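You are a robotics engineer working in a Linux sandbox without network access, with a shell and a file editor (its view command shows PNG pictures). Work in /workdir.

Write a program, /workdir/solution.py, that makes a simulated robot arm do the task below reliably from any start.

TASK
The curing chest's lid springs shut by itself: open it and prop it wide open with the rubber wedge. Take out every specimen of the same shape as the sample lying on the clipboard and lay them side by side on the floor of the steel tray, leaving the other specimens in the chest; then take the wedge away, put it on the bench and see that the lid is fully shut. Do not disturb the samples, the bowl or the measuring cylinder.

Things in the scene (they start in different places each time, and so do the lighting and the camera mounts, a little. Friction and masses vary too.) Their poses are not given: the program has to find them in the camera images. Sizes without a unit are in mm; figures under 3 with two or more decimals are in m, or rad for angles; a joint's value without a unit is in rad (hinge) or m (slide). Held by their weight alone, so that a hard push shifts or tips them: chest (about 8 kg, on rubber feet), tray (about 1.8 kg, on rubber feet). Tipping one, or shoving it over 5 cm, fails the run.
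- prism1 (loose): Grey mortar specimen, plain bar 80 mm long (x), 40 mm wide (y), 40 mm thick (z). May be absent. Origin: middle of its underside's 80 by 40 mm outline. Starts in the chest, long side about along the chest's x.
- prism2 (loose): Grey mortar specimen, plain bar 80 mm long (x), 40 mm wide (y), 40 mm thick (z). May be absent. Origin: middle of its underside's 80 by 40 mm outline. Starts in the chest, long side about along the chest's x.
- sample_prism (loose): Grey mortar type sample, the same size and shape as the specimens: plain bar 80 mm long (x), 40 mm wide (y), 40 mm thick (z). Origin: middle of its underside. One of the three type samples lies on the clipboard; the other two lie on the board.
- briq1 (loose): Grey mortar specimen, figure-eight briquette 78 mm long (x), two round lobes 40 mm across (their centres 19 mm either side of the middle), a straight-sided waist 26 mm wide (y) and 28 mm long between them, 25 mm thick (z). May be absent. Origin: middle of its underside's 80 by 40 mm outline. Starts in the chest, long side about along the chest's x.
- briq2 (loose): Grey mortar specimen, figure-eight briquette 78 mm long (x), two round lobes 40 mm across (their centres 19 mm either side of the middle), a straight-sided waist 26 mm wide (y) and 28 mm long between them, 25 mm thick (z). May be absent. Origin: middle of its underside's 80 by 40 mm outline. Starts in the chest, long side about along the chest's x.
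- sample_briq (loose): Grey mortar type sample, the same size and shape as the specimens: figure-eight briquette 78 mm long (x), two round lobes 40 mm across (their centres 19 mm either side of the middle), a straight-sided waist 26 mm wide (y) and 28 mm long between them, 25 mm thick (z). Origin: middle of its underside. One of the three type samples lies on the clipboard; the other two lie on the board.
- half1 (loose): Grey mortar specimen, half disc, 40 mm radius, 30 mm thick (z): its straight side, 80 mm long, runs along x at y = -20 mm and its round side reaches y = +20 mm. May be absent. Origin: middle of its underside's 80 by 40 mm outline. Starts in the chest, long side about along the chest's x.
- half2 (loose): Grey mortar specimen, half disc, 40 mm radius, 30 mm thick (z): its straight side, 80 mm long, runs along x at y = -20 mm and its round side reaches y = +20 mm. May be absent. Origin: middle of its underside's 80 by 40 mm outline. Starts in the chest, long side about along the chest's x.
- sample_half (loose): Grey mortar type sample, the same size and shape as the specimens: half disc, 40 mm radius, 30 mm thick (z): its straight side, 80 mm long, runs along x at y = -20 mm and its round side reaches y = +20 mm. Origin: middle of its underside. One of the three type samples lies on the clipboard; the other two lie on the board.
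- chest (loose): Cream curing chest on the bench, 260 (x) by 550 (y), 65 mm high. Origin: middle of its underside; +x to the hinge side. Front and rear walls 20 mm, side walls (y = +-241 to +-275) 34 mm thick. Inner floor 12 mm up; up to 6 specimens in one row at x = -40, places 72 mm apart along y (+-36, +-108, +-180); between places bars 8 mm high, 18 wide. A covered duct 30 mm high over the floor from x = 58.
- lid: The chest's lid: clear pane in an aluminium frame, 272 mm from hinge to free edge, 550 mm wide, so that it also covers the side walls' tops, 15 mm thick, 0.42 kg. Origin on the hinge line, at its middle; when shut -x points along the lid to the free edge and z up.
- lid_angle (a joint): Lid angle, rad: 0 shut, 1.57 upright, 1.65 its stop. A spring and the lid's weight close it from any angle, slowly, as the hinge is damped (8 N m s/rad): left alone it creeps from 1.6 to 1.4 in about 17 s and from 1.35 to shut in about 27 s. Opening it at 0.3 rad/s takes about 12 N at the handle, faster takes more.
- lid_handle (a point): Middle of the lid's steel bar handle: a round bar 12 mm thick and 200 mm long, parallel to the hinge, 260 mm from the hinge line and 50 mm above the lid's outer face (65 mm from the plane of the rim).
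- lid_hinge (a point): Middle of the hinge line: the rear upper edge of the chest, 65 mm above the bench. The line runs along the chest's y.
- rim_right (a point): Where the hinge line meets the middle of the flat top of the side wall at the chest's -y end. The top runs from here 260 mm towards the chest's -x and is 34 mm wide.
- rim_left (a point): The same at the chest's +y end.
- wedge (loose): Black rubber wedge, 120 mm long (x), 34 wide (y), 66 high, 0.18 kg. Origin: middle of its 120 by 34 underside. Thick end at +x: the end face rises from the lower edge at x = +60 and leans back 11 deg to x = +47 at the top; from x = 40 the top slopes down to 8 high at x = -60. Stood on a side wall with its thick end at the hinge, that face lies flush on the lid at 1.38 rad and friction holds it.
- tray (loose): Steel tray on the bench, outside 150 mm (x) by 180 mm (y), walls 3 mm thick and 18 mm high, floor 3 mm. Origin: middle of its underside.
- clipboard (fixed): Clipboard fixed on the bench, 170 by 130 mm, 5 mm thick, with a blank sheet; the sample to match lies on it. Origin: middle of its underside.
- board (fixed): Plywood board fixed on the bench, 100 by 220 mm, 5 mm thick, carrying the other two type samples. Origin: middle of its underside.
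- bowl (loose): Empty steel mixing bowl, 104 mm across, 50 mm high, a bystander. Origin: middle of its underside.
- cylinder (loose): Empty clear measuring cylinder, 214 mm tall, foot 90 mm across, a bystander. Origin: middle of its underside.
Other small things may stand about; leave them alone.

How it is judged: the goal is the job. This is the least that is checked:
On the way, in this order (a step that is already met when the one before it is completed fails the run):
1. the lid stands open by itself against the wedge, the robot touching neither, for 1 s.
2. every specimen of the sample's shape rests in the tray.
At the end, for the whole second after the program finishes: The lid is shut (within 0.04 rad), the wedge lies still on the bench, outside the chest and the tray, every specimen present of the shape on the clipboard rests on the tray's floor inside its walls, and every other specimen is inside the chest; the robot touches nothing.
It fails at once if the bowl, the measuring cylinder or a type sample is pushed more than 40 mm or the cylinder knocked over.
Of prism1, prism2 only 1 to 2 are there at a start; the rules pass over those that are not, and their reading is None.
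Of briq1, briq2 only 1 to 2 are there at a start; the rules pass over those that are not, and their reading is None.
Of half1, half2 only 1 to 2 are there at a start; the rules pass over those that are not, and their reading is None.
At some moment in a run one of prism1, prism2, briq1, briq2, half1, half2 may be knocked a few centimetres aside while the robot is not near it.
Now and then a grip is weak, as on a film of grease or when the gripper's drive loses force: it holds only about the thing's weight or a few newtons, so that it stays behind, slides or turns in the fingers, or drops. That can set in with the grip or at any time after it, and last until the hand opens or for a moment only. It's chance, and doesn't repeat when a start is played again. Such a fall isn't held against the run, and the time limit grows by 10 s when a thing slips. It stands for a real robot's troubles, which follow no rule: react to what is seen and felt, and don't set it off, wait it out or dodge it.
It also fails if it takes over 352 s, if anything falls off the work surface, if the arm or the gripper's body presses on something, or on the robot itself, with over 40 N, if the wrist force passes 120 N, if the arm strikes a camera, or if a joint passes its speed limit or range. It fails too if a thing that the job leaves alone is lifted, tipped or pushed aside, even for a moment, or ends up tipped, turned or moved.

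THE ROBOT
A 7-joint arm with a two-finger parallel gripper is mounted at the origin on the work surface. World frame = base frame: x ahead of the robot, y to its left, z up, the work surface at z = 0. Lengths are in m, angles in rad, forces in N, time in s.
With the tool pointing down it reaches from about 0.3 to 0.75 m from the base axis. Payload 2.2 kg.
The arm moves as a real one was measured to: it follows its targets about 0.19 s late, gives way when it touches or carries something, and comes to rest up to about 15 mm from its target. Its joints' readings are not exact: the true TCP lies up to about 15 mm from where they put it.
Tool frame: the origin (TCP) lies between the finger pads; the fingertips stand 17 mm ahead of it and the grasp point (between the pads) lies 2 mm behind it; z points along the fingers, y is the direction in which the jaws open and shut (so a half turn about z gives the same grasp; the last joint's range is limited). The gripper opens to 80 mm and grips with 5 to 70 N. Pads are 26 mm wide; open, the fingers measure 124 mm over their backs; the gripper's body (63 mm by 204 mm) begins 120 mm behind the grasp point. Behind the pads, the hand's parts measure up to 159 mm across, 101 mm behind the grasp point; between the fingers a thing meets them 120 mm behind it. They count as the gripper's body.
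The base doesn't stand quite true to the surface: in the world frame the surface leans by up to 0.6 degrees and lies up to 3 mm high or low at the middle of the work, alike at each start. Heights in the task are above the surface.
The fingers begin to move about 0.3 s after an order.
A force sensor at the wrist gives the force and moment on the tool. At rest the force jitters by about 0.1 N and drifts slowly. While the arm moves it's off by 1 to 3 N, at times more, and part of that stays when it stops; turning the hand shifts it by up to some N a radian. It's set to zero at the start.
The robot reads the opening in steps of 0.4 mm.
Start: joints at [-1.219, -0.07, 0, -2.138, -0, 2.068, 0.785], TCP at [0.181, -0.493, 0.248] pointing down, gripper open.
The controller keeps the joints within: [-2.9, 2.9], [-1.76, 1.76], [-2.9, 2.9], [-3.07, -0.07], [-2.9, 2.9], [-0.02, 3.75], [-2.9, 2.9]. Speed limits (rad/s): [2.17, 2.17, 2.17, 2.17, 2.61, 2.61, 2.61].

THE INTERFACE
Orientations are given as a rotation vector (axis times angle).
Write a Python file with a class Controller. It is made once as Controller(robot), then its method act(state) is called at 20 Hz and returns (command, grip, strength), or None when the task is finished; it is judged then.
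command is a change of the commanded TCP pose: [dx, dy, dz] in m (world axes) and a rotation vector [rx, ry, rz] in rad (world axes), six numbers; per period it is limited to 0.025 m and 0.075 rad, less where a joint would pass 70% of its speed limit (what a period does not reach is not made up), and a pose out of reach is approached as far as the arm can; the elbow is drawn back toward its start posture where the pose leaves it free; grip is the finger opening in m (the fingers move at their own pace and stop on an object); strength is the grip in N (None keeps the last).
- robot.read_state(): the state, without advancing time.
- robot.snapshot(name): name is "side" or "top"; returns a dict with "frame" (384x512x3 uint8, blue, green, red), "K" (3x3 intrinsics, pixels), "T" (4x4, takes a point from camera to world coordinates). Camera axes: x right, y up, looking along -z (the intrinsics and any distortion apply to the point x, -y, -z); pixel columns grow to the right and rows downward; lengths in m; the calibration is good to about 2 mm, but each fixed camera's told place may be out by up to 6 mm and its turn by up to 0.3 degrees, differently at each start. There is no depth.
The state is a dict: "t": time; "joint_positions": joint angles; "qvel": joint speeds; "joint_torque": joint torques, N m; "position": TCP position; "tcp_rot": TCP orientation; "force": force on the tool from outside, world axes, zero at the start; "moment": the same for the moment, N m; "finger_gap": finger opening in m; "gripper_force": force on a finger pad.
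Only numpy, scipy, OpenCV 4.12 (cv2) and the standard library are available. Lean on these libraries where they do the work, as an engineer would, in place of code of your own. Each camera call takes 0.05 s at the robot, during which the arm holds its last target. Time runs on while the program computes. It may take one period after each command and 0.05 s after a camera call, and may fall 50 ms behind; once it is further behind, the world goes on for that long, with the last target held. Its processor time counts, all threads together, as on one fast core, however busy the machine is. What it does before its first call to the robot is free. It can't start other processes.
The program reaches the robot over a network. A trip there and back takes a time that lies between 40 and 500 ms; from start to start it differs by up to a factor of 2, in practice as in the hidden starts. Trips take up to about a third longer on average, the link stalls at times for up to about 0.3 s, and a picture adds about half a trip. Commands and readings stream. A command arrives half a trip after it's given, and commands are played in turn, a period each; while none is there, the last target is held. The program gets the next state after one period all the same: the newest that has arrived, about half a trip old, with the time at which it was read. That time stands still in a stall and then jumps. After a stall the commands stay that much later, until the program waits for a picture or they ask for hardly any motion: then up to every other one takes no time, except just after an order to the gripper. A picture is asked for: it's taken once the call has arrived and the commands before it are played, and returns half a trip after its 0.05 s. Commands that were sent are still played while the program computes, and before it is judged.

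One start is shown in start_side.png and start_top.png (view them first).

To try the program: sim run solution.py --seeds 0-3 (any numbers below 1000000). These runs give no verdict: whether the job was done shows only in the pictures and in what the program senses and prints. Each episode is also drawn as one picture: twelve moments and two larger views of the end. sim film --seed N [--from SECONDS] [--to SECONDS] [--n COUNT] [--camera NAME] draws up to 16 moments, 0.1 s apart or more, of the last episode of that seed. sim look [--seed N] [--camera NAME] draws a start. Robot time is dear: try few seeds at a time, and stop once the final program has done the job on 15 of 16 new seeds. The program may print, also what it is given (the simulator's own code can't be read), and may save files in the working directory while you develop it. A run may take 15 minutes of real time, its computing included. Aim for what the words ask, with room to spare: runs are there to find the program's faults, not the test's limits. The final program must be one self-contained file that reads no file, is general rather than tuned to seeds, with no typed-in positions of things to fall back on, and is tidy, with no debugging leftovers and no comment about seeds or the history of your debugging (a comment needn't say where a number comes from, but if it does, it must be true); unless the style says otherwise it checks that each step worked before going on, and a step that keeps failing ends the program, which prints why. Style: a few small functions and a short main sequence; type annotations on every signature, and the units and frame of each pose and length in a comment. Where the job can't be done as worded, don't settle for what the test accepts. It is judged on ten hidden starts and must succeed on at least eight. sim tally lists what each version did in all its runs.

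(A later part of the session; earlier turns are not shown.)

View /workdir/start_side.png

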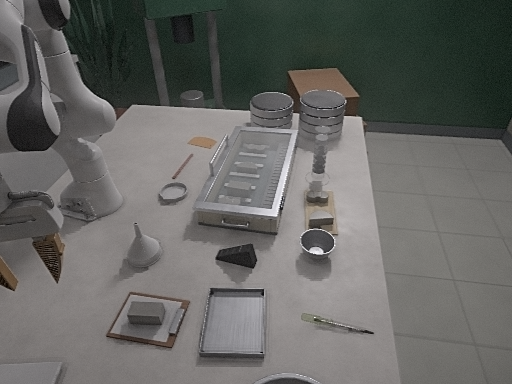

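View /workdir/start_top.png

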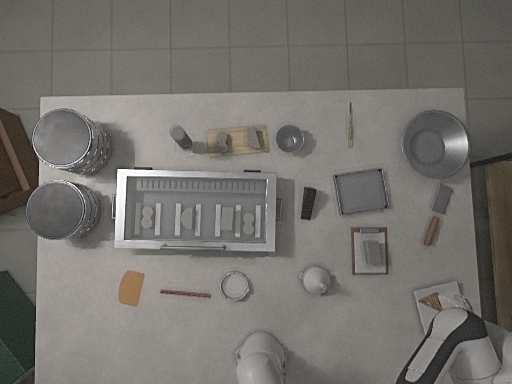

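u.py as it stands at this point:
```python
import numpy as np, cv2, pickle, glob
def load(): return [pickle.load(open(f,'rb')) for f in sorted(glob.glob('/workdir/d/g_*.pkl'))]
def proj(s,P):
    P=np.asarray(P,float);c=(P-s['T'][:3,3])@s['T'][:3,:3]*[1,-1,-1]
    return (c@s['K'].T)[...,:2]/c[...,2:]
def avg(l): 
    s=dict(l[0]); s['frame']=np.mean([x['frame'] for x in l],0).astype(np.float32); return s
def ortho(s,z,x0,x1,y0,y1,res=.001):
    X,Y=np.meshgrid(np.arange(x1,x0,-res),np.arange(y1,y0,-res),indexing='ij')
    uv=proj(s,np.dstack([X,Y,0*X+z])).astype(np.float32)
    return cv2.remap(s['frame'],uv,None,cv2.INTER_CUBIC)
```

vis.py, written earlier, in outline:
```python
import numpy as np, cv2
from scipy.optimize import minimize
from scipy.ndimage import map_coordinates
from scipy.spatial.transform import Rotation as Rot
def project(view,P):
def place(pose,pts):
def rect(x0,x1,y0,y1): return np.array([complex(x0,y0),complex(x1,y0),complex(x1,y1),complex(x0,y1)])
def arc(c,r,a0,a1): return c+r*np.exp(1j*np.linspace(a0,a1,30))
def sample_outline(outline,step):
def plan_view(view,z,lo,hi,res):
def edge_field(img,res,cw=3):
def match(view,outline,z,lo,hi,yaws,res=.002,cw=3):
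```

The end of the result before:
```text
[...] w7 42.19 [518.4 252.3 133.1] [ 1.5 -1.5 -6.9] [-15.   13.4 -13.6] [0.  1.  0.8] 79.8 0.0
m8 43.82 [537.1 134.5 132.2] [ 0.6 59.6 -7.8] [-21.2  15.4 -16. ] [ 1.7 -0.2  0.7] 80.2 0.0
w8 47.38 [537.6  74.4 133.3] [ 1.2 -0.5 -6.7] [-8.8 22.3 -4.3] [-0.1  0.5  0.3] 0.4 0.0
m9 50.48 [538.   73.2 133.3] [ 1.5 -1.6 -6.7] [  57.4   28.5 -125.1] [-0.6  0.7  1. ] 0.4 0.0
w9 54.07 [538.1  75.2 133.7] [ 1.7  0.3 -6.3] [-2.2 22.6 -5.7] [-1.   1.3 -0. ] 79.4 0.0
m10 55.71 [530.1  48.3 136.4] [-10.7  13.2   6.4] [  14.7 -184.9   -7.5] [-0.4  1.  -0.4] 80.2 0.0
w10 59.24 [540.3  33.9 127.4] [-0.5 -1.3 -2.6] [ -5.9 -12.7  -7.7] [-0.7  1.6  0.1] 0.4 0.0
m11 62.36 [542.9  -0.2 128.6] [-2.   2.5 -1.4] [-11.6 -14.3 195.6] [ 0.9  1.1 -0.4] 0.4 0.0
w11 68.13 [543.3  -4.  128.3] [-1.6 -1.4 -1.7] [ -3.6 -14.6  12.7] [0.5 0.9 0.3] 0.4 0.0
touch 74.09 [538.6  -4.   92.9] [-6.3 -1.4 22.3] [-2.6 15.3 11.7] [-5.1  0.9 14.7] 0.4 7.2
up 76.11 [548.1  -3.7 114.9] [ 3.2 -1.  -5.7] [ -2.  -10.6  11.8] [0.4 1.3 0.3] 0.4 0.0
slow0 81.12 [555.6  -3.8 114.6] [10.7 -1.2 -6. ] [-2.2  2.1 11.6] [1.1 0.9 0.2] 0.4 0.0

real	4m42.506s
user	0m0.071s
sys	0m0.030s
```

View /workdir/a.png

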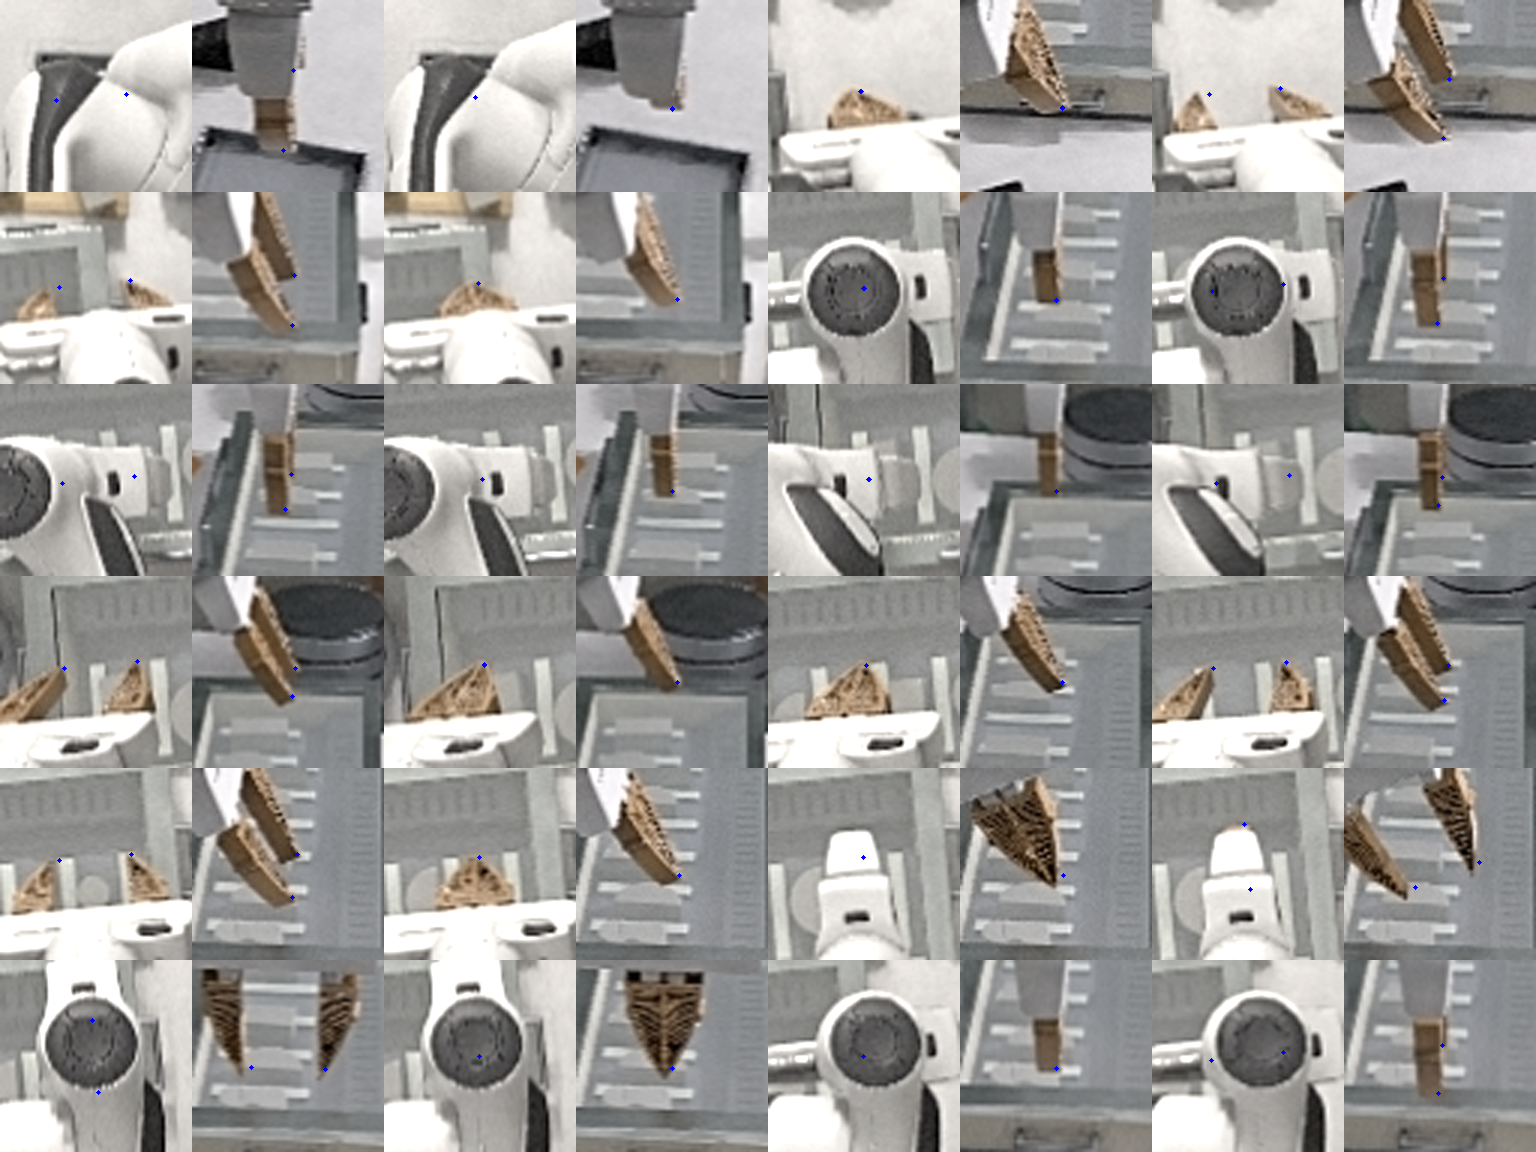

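```bash
cd /workdir; ls -la --time-style=full-iso d/e1* e1.py pics/film*; cat > t3.py <<'E'
from u import *; from vis import *
T=[]
for f in sorted(glob.glob('d/e1_*')):
  log,pics=pickle.load(open(f,'rb'));row=[]
  for k,cam,xs in ((21,3,-1),(22,3,-1),(17,2,1)):
    st=pics[k][1];v=pics[k][cam];R=Rot.from_rotvec(st['tcp_rot'])
    Y,Z=np.meshgrid(np.arange(-.1,.1,.0004),np.arange(-.14,.04,.0004))
    uv=proj(v,st['position']+R.apply(np.dstack([0*Y+.013*xs,Y,Z]).reshape(-1,3))).reshape(*Y.shape,2).astype('f4')
    im=cv2.convertScaleAbs(cv2.remap(v['frame'],uv,None,cv2.INTER_CUBIC),alpha=1.5);im[::25,::5]=(255,0,0);im[::5,::25]=(255,0,0);im[350]=(0,0,255);im[:,250]=(0,0,255);row.append(im)
  T.append(np.hstack(row))
cv2.imwrite('a.png',np.vstack(T))
E
python3 t3.py
```

View /workdir/a.png

View /workdir/pics/film_20_0.png

```text
-rw-r--r-- 1 agent agent 31594559 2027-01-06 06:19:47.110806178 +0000 d/e1_1799216386.77.pkl
-rw-r--r-- 1 agent agent 31597746 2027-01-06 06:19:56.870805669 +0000 d/e1_1799216396.70.pkl
-rw-r--r-- 1 agent agent     4918 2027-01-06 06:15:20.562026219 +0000 e1.py
-rw-r--r-- 1 agent agent  1871196 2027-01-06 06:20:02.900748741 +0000 pics/film_20_0.png
-rw-r--r-- 1 agent agent  1847323 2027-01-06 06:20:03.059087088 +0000 pics/film_20_1.png
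```

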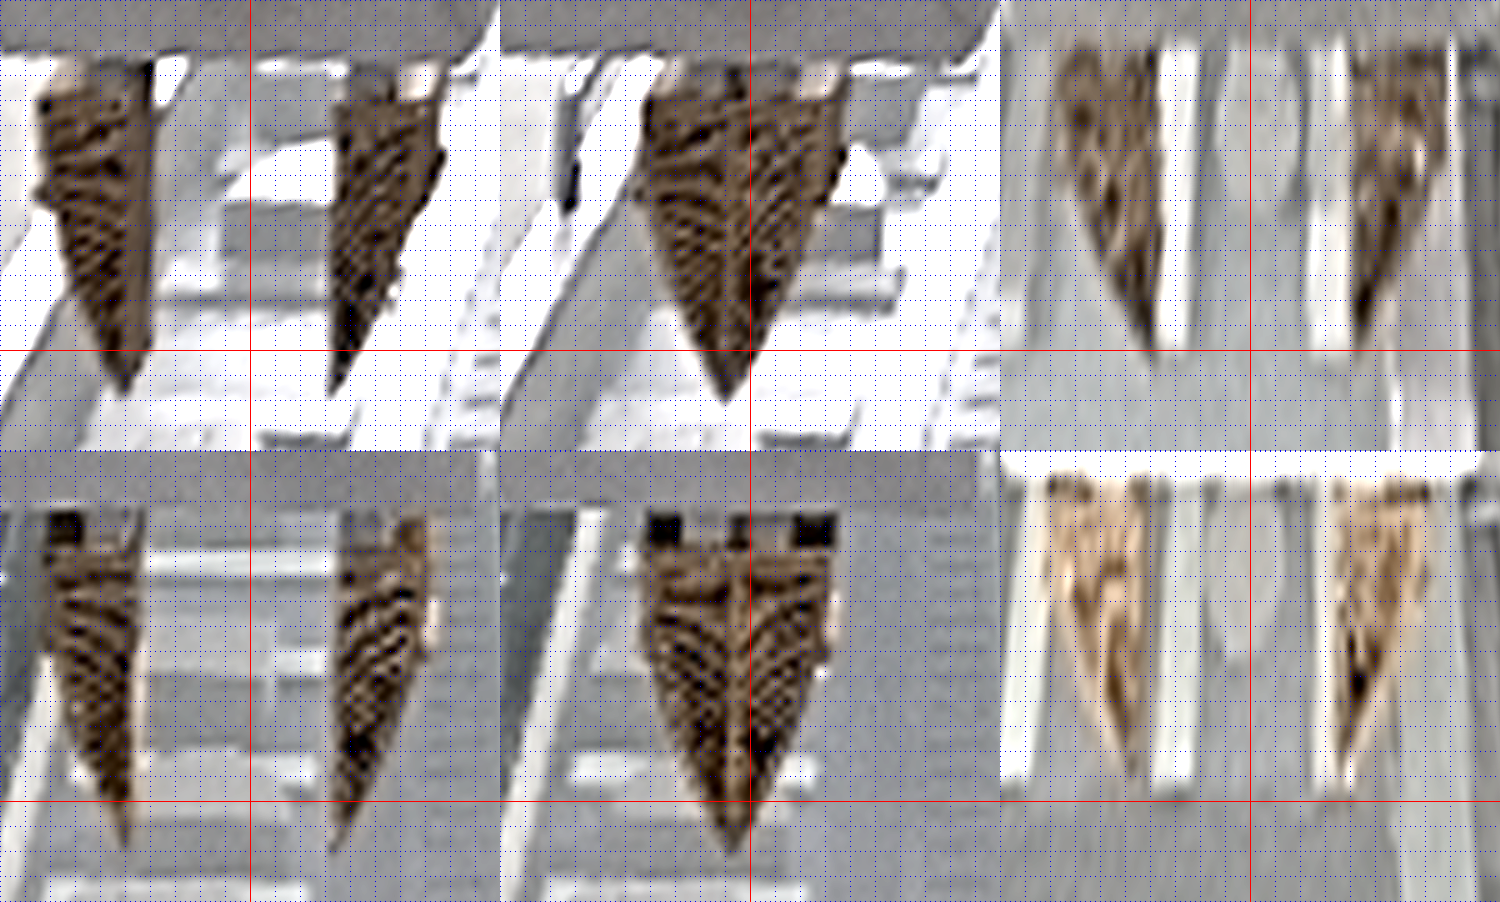

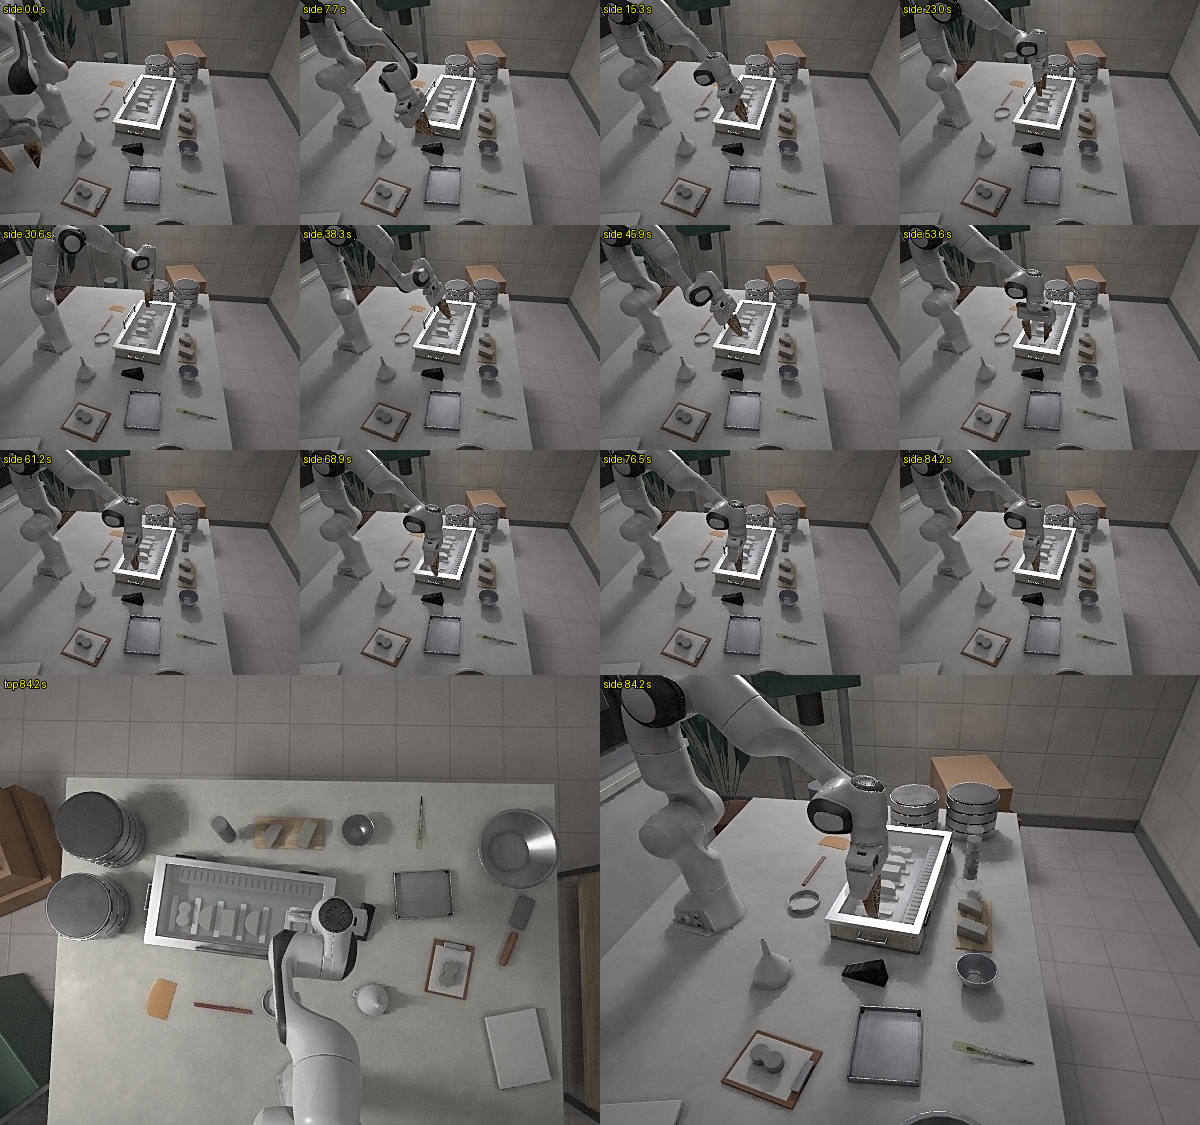

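```bash
cd /workdir; cat > t4.py <<'E'
from u import *; from vis import *
np.set_printoptions(precision=1,suppress=True,linewidth=200)
FINGER=np.array([(x,y,z) for x in(-.013,.013) for y,z in ((0,.017),(.002,.017),(.037,-.06),(0,-.06))])
def silhouette(uvs,o,shape,up=4):
    m=np.zeros((shape[1]*up,shape[0]*up),np.uint8)
    for uv in uvs: cv2.fillConvexPoly(m,cv2.convexHull((((uv-o+.5)*up-.5)*16).astype(np.int32)),255,cv2.LINE_8,4)
    return cv2.GaussianBlur(cv2.resize(m.astype('f4'),shape,interpolation=cv2.INTER_AREA),None,.7)/255
def fit(views,st):
    R=Rot.from_rotvec(st['tcp_rot']);g=st['finger_gap']/2
    def fingers(M): return [st['position']+R.apply((M+[0,g,0])*[1,s,1]) for s in(1,-1)]
    Fs=fingers(np.vstack([FINGER,FINGER[FINGER[:,2]<0]-[0,0,.04]]))
    box=st['position']+R.apply([(x,y,z) for x in(-.03,.03) for y in(-g-.06,g+.06) for z in(-.035,.05)])
    W=[]
    for v in views:
        o=(project(v,st['position'])-40).astype(int);f=v['frame'][o[1]:o[1]+80,o[0]:o[0]+80].astype('f4')
        c=np.clip((f[...,2]-f[...,0])/(cv2.GaussianBlur(f[...,2],None,.8)+10),0,.4)
        W.append((v,o,c,silhouette([project(v,box)],o,(80,80))>.5))
    def cost(d): return -np.mean([np.corrcoef(silhouette([project(v,F+d) for F in Fs],o,(80,80))[m],c[m])[0,1] for v,o,c,m in W])
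    r=minimize(cost,np.zeros(3),method='Nelder-Mead',options=dict(initial_simplex=np.vstack([np.zeros(3),np.eye(3)*.01]),xatol=1e-4))
    return r.x,-r.fun
for f in sorted(glob.glob('d/e1_*')):
  log,pics=pickle.load(open(f,'rb'))
  top,side=avg([pics[0][2]]),avg([pics[0][3]])
  ch,s=match(top,LID,.08,(.25,-.6),(.72,.6),np.arange(-.5,.5,.025),.004)
  ch,s=match(top,LID,.08,ch-.01,ch+.01,[ch[3]]);c2,_=match(side,LID,.08,ch-.03,ch+.03,[ch[3]])
  def M(p): T=np.eye(4);T[:3,:3]=Rot.from_euler('z',p[3]).as_matrix();T[:3,3]=p[:3];return T
  for tag,st,a,b in pics[1:]:
    b['T']=M(ch)@np.linalg.inv(M(c2))@b['T']
    both=tag in('w1','w2','w6','w7','w8')
    d,s=fit([a,b] if both else [b],st);print(tag,both,st['position']*1e3,round(st['finger_gap'],2),d*1e3,round(s,2))
E
python3 t4.py; cat > t5.py <<'E'
from u import *; from vis import *; import vis,sys
np.set_printoptions(precision=2,suppress=True,linewidth=200)
D=load();T=[]
for d in D:
    top,side=avg(d['top']),avg(d['side'])
    cl,sc=match(top,CLIP,.005,(.25,-.6),(.72,.6),np.arange(-.8,.8,.05),.004)
    T.append(np.vstack([plan_view(v,.035,cl-.08,cl+.0801,.001)[:160,:160] for v in (top,side)]))
cv2.imwrite('a.png',cv2.convertScaleAbs(np.vstack([np.hstack(T[:8]),np.hstack(T[8:])]),alpha=1.6))
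E
python3 t5.py
```

View /workdir/a.png

```text
w0 False [ 449.9 -364.4  119.2] 0.08 [-2.   5.6  5.9] 0.83
w0 False [ 449.2 -365.6  118.9] 0.0 [-2.9  9.1  5.1] 0.88
w1 True [ 480.8 -168.8  125.4] 0.0 [-2.5  6.3 -5.2] 0.9
w1 True [ 480.6 -169.2  125.4] 0.08 [-4.7  6.1 -1.8] 0.89
w2 True [546.4 -56.3 127.8] 0.08 [-6.9  2.3  0.1] 0.85
w2 True [546.4 -56.2 127.8] 0.0 [-7.8  1.1  3.6] 0.87
w3 False [464.7  29.9 124.4] 0.0 [-10.4  17.   -7.7] 0.97
w3 False [464.7  30.4 124.5] 0.08 [-6.2  0.2  4.4] 0.96
w4 False [483.5 211.5 127.4] 0.08 [-26.6 100.5 -65.7] 0.97
w4 False [483.8 210.8 127.3] 0.0 [-5.9  1.2  7.3] 0.97
w5 False [505.4 388.7 127.3] 0.0 [-4.3 -1.6  5.6] 0.95
w5 False [507.  387.  127.1] 0.08 [-5.   0.7  1.1] 0.96
w6 True [548.9 384.9 133.1] 0.08 [-4.2 -2.4 -1.5] 0.96
w6 True [548.9 384.9 133.1] 0.0 [-5.6 -4.3  2.9] 0.97
w7 True [526.2 205.7 134.3] 0.0 [-5.4 -2.2 -0.1] 0.98
w7 True [526.  205.9 134. ] 0.08 [-4.8 -2.3 -0.5] 0.96
w8 True [504.8  26.5 134.2] 0.08 [-5.9  0.4  1. ] 0.97
w8 True [504.7  27.2 133.7] 0.0 [-6.1  0.1 -0.9] 0.97
w9 False [505.3  28.1 134. ] 0.0 [-4.  -4.6  3.5] 0.97
w9 False [505.1  28.6 133.7] 0.08 [-4.1 -9.5 11. ] 0.97
w10 False [498.2 -12.8 127.4] 0.08 [-3.7 -1.   9.1] 0.95
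w10 False [498.2 -12.7 127.4] 0.0 [-3.5 -0.5  8.1] 0.98
w11 False [495.5 -50.8 127.4] 0.0 [-8.1  8.2  5.4] 0.89
w11 False [495.5 -50.8 127.3] 0.08 [-6.1  2.2  7.3] 0.9
touch False [490.6 -50.4  93.4] 0.0 [-8.5 11.5  0.8] 0.87
w0 False [ 577.6 -323.5  117.1] 0.08 [ -26.1   99.4 -129.7] 0.53
w0 False [ 578.  -323.7  116.3] 0.0 [-0.3 -2.7 15.4] 0.58
w1 True [ 559.  -123.6  124.2] 0.0 [-6.8 11.8 -1.9] 0.91
w1 True [ 558.8 -123.8  123.8] 0.08 [-7.  12.1 -1.5] 0.92
w2 True [596.6   3.5 128.3] 0.08 [-8.1  7.9 -1.8] 0.88
w2 True [596.7   3.3 128.2] 0.0 [-8.1  8.9 -1.4] 0.87
w3 False [497.8  71.7 124. ] 0.0 [-4.2 -1.4  5.4] 0.82
w3 False [497.8  71.6 124. ] 0.08 [-4.6  3.5 -1.5] 0.82
w4 False [475.3 248.4 127.8] 0.08 [-5.6 -2.5  3.2] 0.88
w4 False [475.8 247.6 127.7] 0.0 [-6.6 -0.5  6. ] 0.95
w5 False [456.5 425.8 127.5] 0.0 [-7.3  0.8  1. ] 0.96
w5 False [457.9 424.4 127.3] 0.08 [-17.9  55.4 -32.4] 0.95
w6 True [500.3 431.4 133.3] 0.08 [-6.5 -0.  -2. ] 0.97
w6 True [500.3 431.3 133.3] 0.0 [-6.2 -0.4 -2.3] 0.97
w7 True [518.7 252.1 133.6] 0.0 [-7.2  0.7  0.4] 0.97
w7 True [518.4 252.2 133. ] 0.08 [-7.   2.2 -1.8] 0.97
w8 True [537.7  74.  133.3] 0.08 [-8.5  5.1 -2.4] 0.97
w8 True [537.7  74.4 133.3] 0.0 [-9.   5.2 -2. ] 0.97
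w9 False [538.   74.9 133.6] 0.0 [-7.7 -2.4  4.9] 0.97
w9 False [538.1  75.1 133.6] 0.08 [-6.2 -5.7  8.1] 0.95
w10 False [540.2  33.3 127.4] 0.08 [-5.7 -0.1  8.7] 0.96
w10 False [540.2  33.9 127.3] 0.0 [-6.1 -0.1  8.7] 0.97
w11 False [543.2  -5.2 128.4] 0.0 [-4.9 -0.   7.7] 0.75
w11 False [543.3  -4.4 128.4] 0.08 [-4.1 -1.1  4.4] 0.72
touch False [538.6  -4.1  92.9] 0.0 [-5.1 -0.6  3.8] 0.69
```

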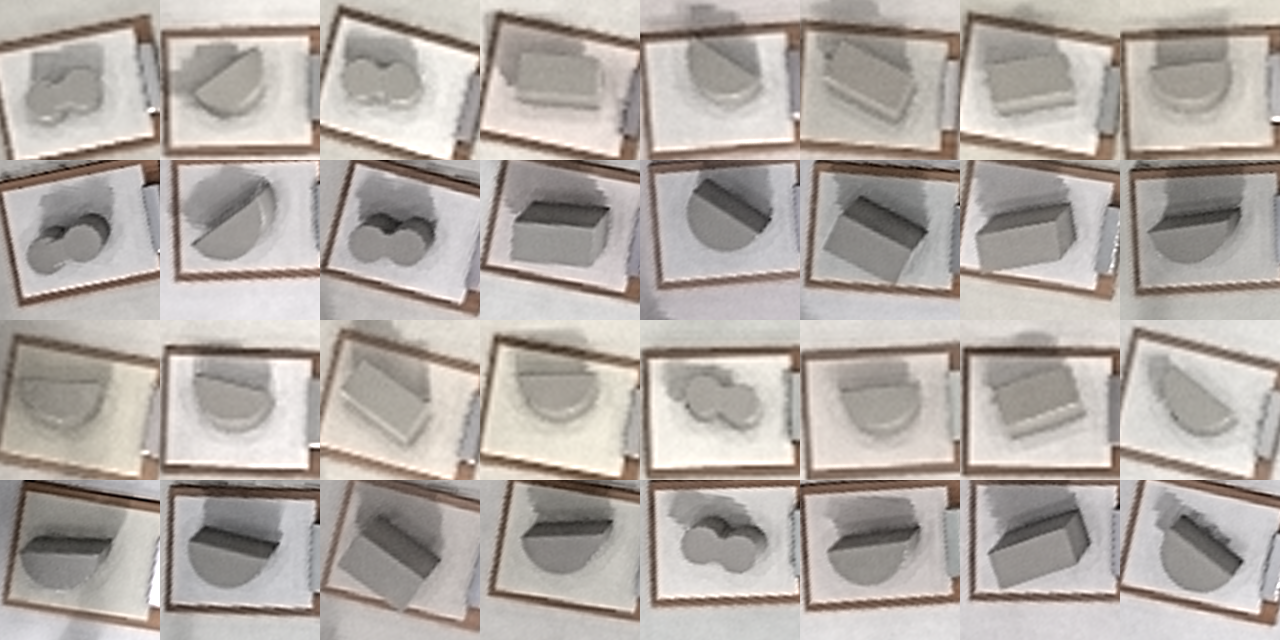

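```bash
cd /workdir; cat > p1.py <<'E'
"""Prop the curing chest open, move the specimens that match the sample to the tray, shut it.

Units are m, rad, N and s. Points are in the world frame as the top camera sees it, with the
bench at z = 0, unless a comment names another frame.
"""
from collections import deque
from collections.abc import Callable, Generator
from typing import Any, NamedTuple

import cv2
import numpy as np
from numpy.typing import ArrayLike
from scipy.ndimage import map_coordinates, maximum_filter
from scipy.optimize import minimize
from scipy.spatial.transform import Rotation

Array = np.ndarray
Pose = np.ndarray  # a thing's frame: origin x, y, z (m, world) and yaw (rad, about world z)
Outline = list[np.ndarray]  # closed polygons, corners as x + iy (m, the thing's frame)
View = dict[str, np.ndarray]  # a snapshot: frame, K, T
Steps = Generator[np.ndarray, None, Any]  # yields one command per control period


class Failure(Exception):
    """A step could not be done; the message says why."""


# ---------------------------------------------------------------- geometry

def rectangle(x0: float, x1: float, y0: float, y1: float) -> Array:
    return np.array([x0 + 1j * y0, x1 + 1j * y0, x1 + 1j * y1, x0 + 1j * y1])


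def arc(centre: complex, radius: float, start: float, end: float) -> Array:
    return centre + radius * np.exp(1j * np.linspace(start, end, 30))


def to_world(pose: Pose, points: ArrayLike) -> Array:
    return Rotation.from_euler("z", pose[3]).apply(points) + pose[:3]


def to_local(pose: Pose, points: Array) -> Array:
    return Rotation.from_euler("z", -pose[3]).apply(points - pose[:3])


def on_lid(chest: Pose, angle: float, points: ArrayLike) -> Array:
    """World positions of points given in the lid's frame, with the lid open by angle."""
    return to_world(chest, Rotation.from_euler("y", angle).apply(points) + HINGE)


def hand(yaw: float, lean: float = 0.0, spin: float = 0.0) -> Rotation:
    """Tool pointing down, fingers leaning toward heading yaw; the jaws cross it at spin 0."""
    return Rotation.from_euler("ZYZ", [yaw, -lean, spin]) * Rotation.from_euler("x", np.pi)


# Sizes: m, each in the thing's own frame unless another is named.
HINGE = np.array([0.130, 0.0, 0.065])  # chest frame
CHEST_FLOOR, LID_TOP, TRAY_FLOOR, TRAY_RIM, CLIPBOARD_TOP = 0.012, 0.080, 0.003, 0.018, 0.005
LID = [rectangle(-0.142, 0.130, -0.275, 0.275),  # shut lid's outer edge, chest frame
       rectangle(-0.118, 0.106, -0.241, 0.241)]  # and the edge of its pane
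HANDLE = np.array([-0.260, 0.0, 0.065])  # lid frame
TRAY = [rectangle(-0.075, 0.075, -0.090, 0.090)]
CLIPBOARD = [rectangle(-0.085, 0.085, -0.065, 0.065)]
LOBE = arc(0.019, 0.020, -2.43, 2.43)
SHAPES = {"prism": [rectangle(-0.040, 0.040, -0.020, 0.020)],
          "briquette": [np.r_[LOBE, -LOBE]],
          "half disc": [arc(-0.020j, 0.040, 0.0, np.pi)]}
THICKNESS = {"prism": 0.040, "briquette": 0.025, "half disc": 0.030}
WEDGE = np.array([(x, y, z) for y in (-0.017, 0.017) for x, z in
                  ((-0.060, 0), (0.060, 0), (0.047, 0.066), (0.040, 0.066), (-0.060, 0.008))])
TIP = 0.017  # fingertips ahead of the TCP, tool frame
FINGER = np.array([(x, y, z) for x in (-0.013, 0.013) for y, z in  # tool frame, y from the pad
                   ((0, TIP), (0.002, TIP), (0.037, -0.060), (0.037, -0.100), (0, -0.100))])
REACH = np.array([[0.25, -0.60], [0.75, 0.60]])  # corners of the searched area, world x, y
UP = np.array([0.0, 0.0, 1.0])
PERIOD = 0.05  # s


# ---------------------------------------------------------------- vision

class Specimen(NamedTuple):
    shape: str
    pose: Pose  # middle of its top face
    score: float


def project(view: View, points: Array) -> Array:
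    """Pixel positions of world points."""
    rays = (points - view["T"][:3, 3]) @ view["T"][:3, :3] * [1, -1, -1]
    return (rays @ view["K"].T)[..., :2] / rays[..., 2:]


def around(point: Array, margin: float) -> Array:
    """Corners (world x, y) of the square area within margin of a point."""
    return np.array([point[:2] - margin, point[:2] + margin])


def plan_view(view: View, area: Array, z: float, cell: float) -> Array:
    """The picture resampled on the level plane at height z: columns along x, rows along y."""
    x, y = np.meshgrid(np.arange(*area[:, 0], cell), np.arange(*area[:, 1], cell))
    pixels = project(view, np.dstack([x, y, np.full_like(x, z)])).astype(np.float32)
    return cv2.remap(view["frame"], pixels, None, cv2.INTER_CUBIC, borderMode=cv2.BORDER_REPLICATE)


def edge_field(image: Array, faint: float) -> Array:
    """Per pixel, edge strength (0..1) times exp(2i * direction of the edge's normal).

    A relative change of brightness of faint per pixel has strength one half.
    """
    level = cv2.GaussianBlur(np.log(np.maximum(image, 0) + 10), None, 0.7)
    field = 0
    for channel in (level.mean(axis=2), 2 * (level[..., 2] - level[..., 0])):
        down, across = np.gradient(channel)
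        field = field + (across + 1j * down) ** 2
    return field / (np.sqrt(abs(field)) + faint * (np.sqrt(2) - 1)) ** 2


def segments(outline: Outline, step: float) -> Array:
    """The outline cut into pieces about step long, as rows of (start, end)."""
    pieces = []
    for polygon in outline:
        loop = np.r_[polygon, polygon[0]]
        run = np.r_[0, np.cumsum(abs(np.diff(loop)))]
        points = np.interp(np.linspace(0, run[-1], int(run[-1] / step)), run, loop)
        pieces.append(np.c_[points[:-1], points[1:]])
    return np.vstack(pieces)


def ideal_edges(pieces: Array) -> tuple[Array, Array]:
    """Each piece's middle, and the value that a perfect edge field has there."""
    return pieces.mean(axis=1), -np.exp(2j * np.angle(pieces[:, 1] - pieces[:, 0]))


def edge_score(field: Array, pieces: Array) -> float:
    """How well pieces (pixels, column + i row) lie along edges, from -1 to 1."""
    at, ideal = ideal_edges(pieces)
    return np.mean(map_coordinates(field, [at.imag, at.real], order=1) * ideal.conj()).real


def climb(score: Callable[[Array], float], start: ArrayLike, steps: ArrayLike) -> tuple[Array, float]:
    """The local maximum of score near start, and its value."""
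    simplex = np.vstack([start, start + np.diag(steps)])
    best = minimize(lambda q: -score(q), start, method="Nelder-Mead",
                    options={"initial_simplex": simplex, "xatol": 3e-4, "fatol": 1e-3})
    return best.x, -best.fun


def find_outlines(view: View, outline: Outline, z: float, area: Array, yaws: Array,
                  cell: float = 0.002, count: int = 3) -> list[tuple[Pose, float]]:
    """The count best poses, with scores, of a level outline at height z; best first."""
    pieces = segments(outline, cell / 2) / cell
    radius = int(abs(pieces).max()) + 2  # cells
    padded = area + [[-radius * cell], [(radius + 1) * cell]]
    field = edge_field(plan_view(view, padded, z, cell), 6 * cell)
    planes = cv2.GaussianBlur(np.dstack([field.real, field.imag]).astype(np.float32), None, 0.7)

    def response(yaw: float) -> Array:
        at, ideal = ideal_edges(pieces * np.exp(1j * yaw) + (radius + 0.5) * (1 + 1j))
        kernel = np.zeros((2 * radius + 1,) * 2, np.complex64)
        np.add.at(kernel, (at.imag.astype(int), at.real.astype(int)), ideal)
        return cv2.matchTemplate(planes, np.dstack([kernel.real, kernel.imag]), cv2.TM_CCORR)

    def score(q: Array) -> float:
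        return edge_score(field, pieces * np.exp(1j * q[2]) + complex(*(q[:2] - padded[0])) / cell)

    maps = np.array([response(yaw) for yaw in yaws])
    best = maps.max(axis=0)
    peaks = np.argwhere(best == maximum_filter(best, 7))
    found = []
    for row, col in sorted(peaks, key=lambda peak: -best[tuple(peak)])[:count]:
        start = np.r_[area[0] + [col * cell, row * cell], yaws[maps[:, row, col].argmax()]]
        q, value = climb(score, start, [cell, cell, 1 / radius])
        found.append((np.insert(q, 2, z), value))
    return sorted(found, key=lambda item: -item[1])


def find_thing(view: View, name: str, outline: Outline, z: float, area: Array) -> Pose:
    """Pose on the bench of the thing that shows this outline at height z."""
    rough, _ = find_outlines(view, outline, z, area, np.arange(-0.8, 0.8, 0.03), 0.004)[0]
    pose, score = find_outlines(view, outline, z, around(rough, 0.006), rough[3:])[0]
    if score < 0.4:
        raise Failure(f"the {name} is not to be seen")
    return pose * [1, 1, 0, 1]


def find_shape(view: View, shape: str, floor: float, area: Array, count: int) -> list[Specimen]:
    """The count likeliest places of a shape lying on a floor at that height; best first."""
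    yaws = np.arange(0, 2 * np.pi if shape == "half disc" else np.pi, 0.1)
    found = find_outlines(view, SHAPES[shape], floor + THICKNESS[shape], area, yaws, count=count)
    return [Specimen(shape, pose, score) for pose, score in found]


def find_specimens(view: View, floor: float, area: Array) -> list[Specimen]:
    """The specimens in an area, each as the shape that fits it best; clearest first."""
    candidates = [item for shape in SHAPES for item in find_shape(view, shape, floor, area, 12)]
    kept: list[Specimen] = []
    for item in sorted(candidates, key=lambda item: -item.score):
        if item.score > 0.3 and all(np.linalg.norm((item.pose - k.pose)[:2]) > 0.04 for k in kept):
            kept.append(item)
    return kept


def lid_angle(views: list[View], chest: Pose) -> float:
    """The angle at which the edges of the lid's frame fit the pictures best."""
    flat = segments(LID, 0.006).ravel()
    points = np.c_[flat.real, flat.imag, np.full(len(flat), LID_TOP)] - HINGE  # lid frame
    fields = [edge_field(view["frame"], 0.04) for view in views]

    def score(angle: float) -> float:
        world = on_lid(chest, angle, points)
        return sum(edge_score(field, (project(view, world) @ [1, 1j]).reshape(-1, 2))
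                   for view, field in zip(views, fields))

    return max(np.arange(0, 1.66, 0.01), key=score)


def silhouette(view: View, solids: list[Array], corner: Array, size: int = 80) -> Array:
    """Share of each pixel covered by convex solids, in a square window from corner (pixels)."""
    fine = np.zeros((4 * size, 4 * size), np.float32)
    for solid in solids:
        pixels = (project(view, solid) - corner + 0.5) * 4 - 0.5
        cv2.fillConvexPoly(fine, cv2.convexHull((pixels * 16).astype(np.int32)), 1.0, shift=4)
    return cv2.GaussianBlur(cv2.resize(fine, (size, size), interpolation=cv2.INTER_AREA), None, 0.7)


def silhouette_scorer(view: View, cue: Array, region: Array) -> Callable[[list[Array]], float]:
    """A function that correlates solids with a cue image, within a convex region's image."""
    corner = (project(view, region.mean(axis=0)) - 40).round()
    inside = silhouette(view, [region], corner) > 0.5
    seen = cv2.getRectSubPix(cue, inside.shape, tuple(corner + 39.5))[inside]
    return lambda solids: cv2.matchTemplate(silhouette(view, solids, corner)[inside], seen,
                                            cv2.TM_CCOEFF_NORMED).item()


def find_fingers(views: list[View], tcp: Array, rot: Rotation, gap: float) -> tuple[Array, float]:
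    """Shift from where the robot puts its orange fingers to where they are seen, and the fit."""
    fingers = [tcp + rot.apply((FINGER + [0, gap / 2, 0]) * [1, side, 1]) for side in (1, -1)]
    region = tcp + rot.apply([(x, y, z) for x in (-0.03, 0.03) for y in (-0.1, 0.1)
                              for z in (-0.035, 0.05)])
    scorers = []
    for view in views:
        blue, _, red = cv2.split(view["frame"])
        orange = np.clip((red - blue) / (cv2.GaussianBlur(red, None, 0.8) + 10), 0, 0.4)
        scorers.append(silhouette_scorer(view, orange, region))
    return climb(lambda shift: np.mean([score([f + shift for f in fingers]) for score in scorers]),
                 np.zeros(3), [0.01] * 3)


def fit_wedge(views: list[View], guess: Pose) -> tuple[Pose, float]:
    """Pose near a guess at which the upright wedge covers the dark pixels best, and the fit."""
    region = to_world(guess, [(x, y, z) for x in (-0.075, 0.075) for y in (-0.035, 0.035)
                              for z in (0.0, 0.07)])
    scorers = [silhouette_scorer(view, -np.log(view["frame"].mean(axis=2) + 20), region)
               for view in views]

    def score(q: Array) -> float:
        return np.mean([scorer([to_world(np.insert(q, 2, guess[2]), WEDGE)]) for scorer in scorers])

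    q, value = climb(score, guess[[0, 1, 3]], [0.008, 0.008, 0.1])
    return np.insert(q, 2, guess[2]), value


def find_wedge(top: View, side: View) -> Pose:
    """Pose of the wedge standing on the bench."""
    cell = 0.002  # m
    grey = plan_view(top, REACH, 0.025, cell).mean(axis=2)
    dark = cv2.morphologyEx(np.uint8(grey < 0.45 * np.median(grey)), cv2.MORPH_CLOSE, np.ones((3, 3)))
    guesses = []
    for contour in cv2.findContours(dark, cv2.RETR_EXTERNAL, cv2.CHAIN_APPROX_SIMPLE)[0]:
        centre, size, degrees = cv2.minAreaRect(contour)
        if 0.025 < min(size) * cell < 0.08 and 0.09 < max(size) * cell < 0.16:
            yaw = np.radians(degrees + 90 * (size[0] < size[1]))
            guesses += [np.r_[REACH[0] + np.multiply(centre, cell), 0, yaw - turn] for turn in (0, np.pi)]
    pose, score = max((fit_wedge([top, side], guess) for guess in guesses),
                      key=lambda fit: fit[1], default=(None, 0.0))
    if score < 0.7:
        raise Failure("the wedge is not to be seen standing on the bench")
    return fit_wedge([top], pose)[0]
E
cat > t6.py <<'E'
from u import *; from p1 import *; import p1,time
np.set_printoptions(precision=3,suppress=True,linewidth=200)
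D=load();truth='bhbphpphhhphbhph';T=[]
for i,d in enumerate(D):
    top,side=avg(d['top']),avg(d['side'])
    ch=find_thing(top,'',LID,.08,REACH);c2=find_thing(side,'',LID,.08,around(ch,.025))
    tr=find_outlines(top,TRAY,.018,REACH,np.arange(-.8,.8,.03),.004);cl=find_outlines(top,CLIPBOARD,.005,REACH,np.arange(-.8,.8,.03),.004)
    r=np.array([[find_shape(v,s,.005,around(cl[0][0],.04),3)[0].score for s in SHAPES] for v in (top,side)])
    print(i,round(d['st']['t']/6,2),ch,c2-ch,'tray',[(p[:2],round(float(s),2)) for p,s in tr[:2]],'clip',[(p[:2],round(float(s),2)) for p,s in cl[:2]])
    side['T']=side['T'].copy();side['T'][:3,3]+=(ch-c2)[:3]
    w=find_wedge(top,side)
    print('    ',r.ravel(),truth[i],list(SHAPES)[r.sum(0).argmax()],w,round(fit_wedge([top,side],w)[1],2),round(fit_wedge([top,side],w+[0,0,0,np.pi])[1],2),lid_angle([top,side],ch))
    sp=[s for s in find_specimens(top,.012,around(ch,.24)) if (abs(to_local(ch,s.pose[:3]))[:2]<[.1,.23]).all()]
    print('    ',[(s.shape[0],int(to_local(ch,s.pose[:3])[1]*1e3),round(float(s.score),2)) for s in sp])
E
python3 t6.py | sed 's/array//g'
```

```text
0 0.39 [ 0.526  0.208  0.    -0.118] [-0.003 -0.006  0.     0.002] tray [(([ 0.579, -0.386]), 0.73), (([ 0.577, -0.364]), 0.64)] clip [(([ 0.347, -0.452]), 0.78), (([0.517, 0.414]), 0.55)]
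     [0.446 0.552 0.47  0.53  0.8   0.591] b briquette [ 0.489 -0.177  0.    -0.18 ] 0.88 0.74 0.0
     [('b', 179, 0.85), ('b', -182, 0.84), ('h', -34, 0.82), ('h', 111, 0.73), ('p', 38, 0.71), ('p', -116, 0.55)]
1 0.52 [0.516 0.253 0.    0.11 ] [ 0.002 -0.015  0.    -0.002] tray [(([ 0.56 , -0.372]), 0.83), (([ 0.543, -0.374]), 0.78)] clip [(([ 0.32 , -0.403]), 0.85), (([ 0.551, -0.406]), 0.56)]
     [0.529 0.469 0.669 0.514 0.506 0.764] h half disc [ 0.486 -0.193  0.     0.03 ] 0.92 0.79 0.0
     [('b', -180, 0.87), ('h', -107, 0.86), ('p', -33, 0.78), ('h', 106, 0.76), ('p', 181, 0.74), ('p', -224, 0.59), ('h', -227, 0.55)]
2 0.21 [0.505 0.201 0.    0.02 ] [ 0.003 -0.003  0.    -0.003] tray [(([ 0.555, -0.412]), 0.73), (([ 0.557, -0.386]), 0.7)] clip [(([ 0.329, -0.427]), 0.8), (([0.47 , 0.404]), 0.55)]
     [0.512 0.494 0.489 0.439 0.8   0.551] b briquette [ 0.505 -0.204  0.    -0.003] 0.85 0.74 0.0
     [('h', -107, 0.84), ('p', 180, 0.84), ('p', -177, 0.81), ('b', 38, 0.67), ('p', 152, 0.67), ('p', 112, 0.66)]
3 0.21 [ 0.53   0.239  0.    -0.057] [-0.003 -0.001  0.     0.012] tray [(([ 0.554, -0.381]), 0.69), (([ 0.551, -0.401]), 0.67)] clip [(([ 0.325, -0.4  ]), 0.85), (([0.502, 0.17 ]), 0.58)]
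     [0.546 0.378 0.502 0.758 0.491 0.596] p prism [ 0.441 -0.176  0.    -0.093] 0.9 0.77 0.0
     [('h', -39, 0.87), ('b', 33, 0.83), ('h', -107, 0.83), ('p', 181, 0.81), ('p', 106, 0.7), ('p', 151, 0.59), ('p', 93, 0.58)]
4 0.23 [ 0.535  0.225  0.    -0.104] [-0.003 -0.009  0.     0.004] tray [(([ 0.566, -0.405]), 0.75), (([ 0.569, -0.378]), 0.74)] clip [(([ 0.323, -0.407]), 0.8), (([0.522, 0.429]), 0.56)]
     [0.455 0.438 0.615 0.527 0.534 0.858] h half disc [ 0.514 -0.185  0.    -0.022] 0.9 0.77 0.0
     [('h', -110, 0.81), ('b', 33, 0.79), ('p', -179, 0.75), ('p', 106, 0.71), ('p', 149, 0.57), ('p', -220, 0.57), ('p', -48, 0.56)]
5 0.25 [ 0.515  0.211  0.    -0.1  ] [ 0.002 -0.     0.     0.004] tray [(([ 0.571, -0.393]), 0.75), (([ 0.575, -0.371]), 0.72)] clip [(([ 0.335, -0.417]), 0.78), (([0.497, 0.419]), 0.56)]
     [0.581 0.39  0.515 0.808 0.534 0.682] p prism [ 0.467 -0.184  0.    -0.13 ] 0.88 0.76 0.0
     [('h', -180, 0.82), ('h', -106, 0.79), ('b', 107, 0.75), ('p', 37, 0.7), ('p', 152, 0.59), ('h', -14, 0.55), ('p', -220, 0.55), ('p', 72, 0.55), ('p', 146, 0.52)]
6 0.17 [0.537 0.212 0.    0.064] [-0.011 -0.005  0.     0.008] tray [(([ 0.579, -0.358]), 0.69), (([ 0.57, -0.38]), 0.68)] clip [(([ 0.319, -0.404]), 0.76), (([0.504, 0.34 ]), 0.61)]
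     [0.565 0.443 0.594 0.741 0.477 0.606] p prism [ 0.445 -0.187  0.    -0.16 ] 0.88 0.76 0.0
     [('h', -177, 0.85), ('p', -39, 0.78), ('p', -105, 0.75), ('b', 110, 0.71), ('p', 160, 0.57), ('p', 25, 0.56)]
7 0.18 [0.513 0.248 0.    0.069] [ 0.001 -0.008  0.    -0.   ] tray [(([ 0.578, -0.411]), 0.77), (([ 0.579, -0.392]), 0.74)] clip [(([ 0.314, -0.447]), 0.76), (([0.469, 0.45 ]), 0.57)]
     [0.53  0.447 0.619 0.635 0.488 0.746] h half disc [ 0.448 -0.195  0.    -0.088] 0.89 0.75 0.0
     [('h', 181, 0.86), ('b', 34, 0.85), ('p', -110, 0.84), ('b', 107, 0.74), ('p', -46, 0.57), ('p', 61, 0.56), ('h', -220, 0.55)]
8 0.24 [ 0.518  0.21   0.    -0.02 ] [ 0.001  0.006  0.    -0.005] tray [(([ 0.586, -0.374]), 0.68), (([ 0.598, -0.395]), 0.67)] clip [(([ 0.311, -0.405]), 0.76), (([0.496, 0.414]), 0.58)]
     [0.533 0.449 0.583 0.598 0.473 0.663] h half disc [ 0.503 -0.201  0.     0.124] 0.9 0.77 0.0
     [('b', 106, 0.86), ('b', -181, 0.84), ('h', 183, 0.83), ('p', 39, 0.79), ('p', -36, 0.77), ('h', 148, 0.56), ('h', -223, 0.55), ('p', -115, 0.51)]
9 0.25 [ 0.522  0.242  0.    -0.065] [-0.002  0.002  0.     0.003] tray [(([ 0.566, -0.387]), 0.78), (([ 0.564, -0.363]), 0.77)] clip [(([ 0.321, -0.431]), 0.82), (([0.505, 0.448]), 0.6)]
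     [0.512 0.472 0.613 0.715 0.503 0.859] h half disc [ 0.511 -0.192  0.    -0.089] 0.91 0.77 0.0
     [('b', -182, 0.86), ('b', 181, 0.85), ('h', -107, 0.85), ('h', 104, 0.78), ('p', -36, 0.76), ('p', 33, 0.73), ('p', 151, 0.54)]
10 0.28 [ 0.532  0.206  0.    -0.084] [0.002 0.005 0.    0.002] tray [(([ 0.568, -0.411]), 0.75), (([ 0.566, -0.385]), 0.75)] clip [(([ 0.329, -0.41 ]), 0.78), (([0.514, 0.412]), 0.57)]
     [0.617 0.427 0.556 0.762 0.561 0.615] p prism [ 0.475 -0.174  0.    -0.066] 0.89 0.8 0.0
     [('b', -179, 0.85), ('b', 35, 0.83), ('p', -110, 0.81), ('h', 105, 0.79), ('p', 194, 0.53), ('p', -45, 0.53), ('b', -223, 0.44)]
11 0.3 [ 0.501  0.224  0.    -0.114] [ 0.002 -0.001  0.     0.009] tray [(([ 0.549, -0.385]), 0.72), (([ 0.552, -0.365]), 0.65)] clip [(([ 0.331, -0.436]), 0.8), (([0.495, 0.426]), 0.59)]
     [0.521 0.453 0.656 0.47  0.545 0.808] h half disc [ 0.517 -0.184  0.     0.005] 0.9 0.77 0.0
     [('b', 174, 0.87), ('b', -184, 0.85), ('p', -111, 0.77), ('h', 35, 0.71), ('p', 129, 0.63), ('p', 92, 0.55), ('h', -4, 0.55), ('b', -224, 0.47)]
12 0.26 [ 0.511  0.252  0.    -0.077] [-0.005 -0.007  0.     0.009] tray [(([ 0.546, -0.401]), 0.69), (([ 0.567, -0.379]), 0.63)] clip [(([ 0.319, -0.431]), 0.79), (([0.43 , 0.043]), 0.56)]
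     [0.477 0.557 0.489 0.478 0.789 0.514] b briquette [ 0.517 -0.175  0.     0.008] 0.9 0.77 0.0
     [('b', 34, 0.84), ('h', -177, 0.84), ('h', -105, 0.81), ('p', 179, 0.77), ('p', -37, 0.73), ('b', 109, 0.66), ('p', -156, 0.6), ('p', -197, 0.6), ('p', -77, 0.59), ('p', 160, 0.59), ('b', -226, 0.42)]
13 0.22 [ 0.537  0.248  0.    -0.054] [-0.008 -0.008  0.    -0.001] tray [(([ 0.559, -0.374]), 0.65), (([0.495, 0.097]), 0.64)] clip [(([ 0.318, -0.424]), 0.8), (([0.522, 0.454]), 0.59)]
     [0.491 0.472 0.644 0.518 0.472 0.794] h half disc [ 0.526 -0.172  0.     0.11 ] 0.91 0.79 0.0
     [('b', -38, 0.82), ('b', 35, 0.81), ('p', -179, 0.8), ('h', -105, 0.8), ('h', 106, 0.76), ('p', 180, 0.74), ('p', 179, 0.64), ('p', -46, 0.61), ('p', 1, 0.6)]
14 0.23 [0.531 0.218 0.    0.09 ] [-0.002 -0.017  0.     0.005] tray [(([ 0.576, -0.372]), 0.83), (([0.51 , 0.065]), 0.62)] clip [(([ 0.337, -0.411]), 0.85), (([0.485, 0.418]), 0.61)]
     [0.567 0.409 0.582 0.802 0.527 0.615] p prism [ 0.481 -0.183  0.    -0.158] 0.88 0.76 0.0
     [('b', -39, 0.86), ('h', 177, 0.84), ('b', 105, 0.84), ('h', -110, 0.84), ('p', -178, 0.83), ('p', 38, 0.77), ('p', 133, 0.58)]
15 0.23 [ 0.525  0.24   0.    -0.104] [ 0.002 -0.006  0.    -0.004] tray [(([ 0.571, -0.392]), 0.72), (([ 0.57 , -0.407]), 0.68)] clip [(([ 0.337, -0.403]), 0.79), (([0.515, 0.392]), 0.58)]
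     [0.484 0.416 0.578 0.491 0.513 0.844] h half disc [ 0.48  -0.177  0.     0.127] 0.9 0.79 0.0
     [('b', -177, 0.86), ('h', 35, 0.83), ('h', 106, 0.8), ('p', -33, 0.71), ('p', -105, 0.69), ('p', 80, 0.6), ('p', 160, 0.59), ('p', 33, 0.56), ('h', 66, 0.52), ('h', -224, 0.51)]
```

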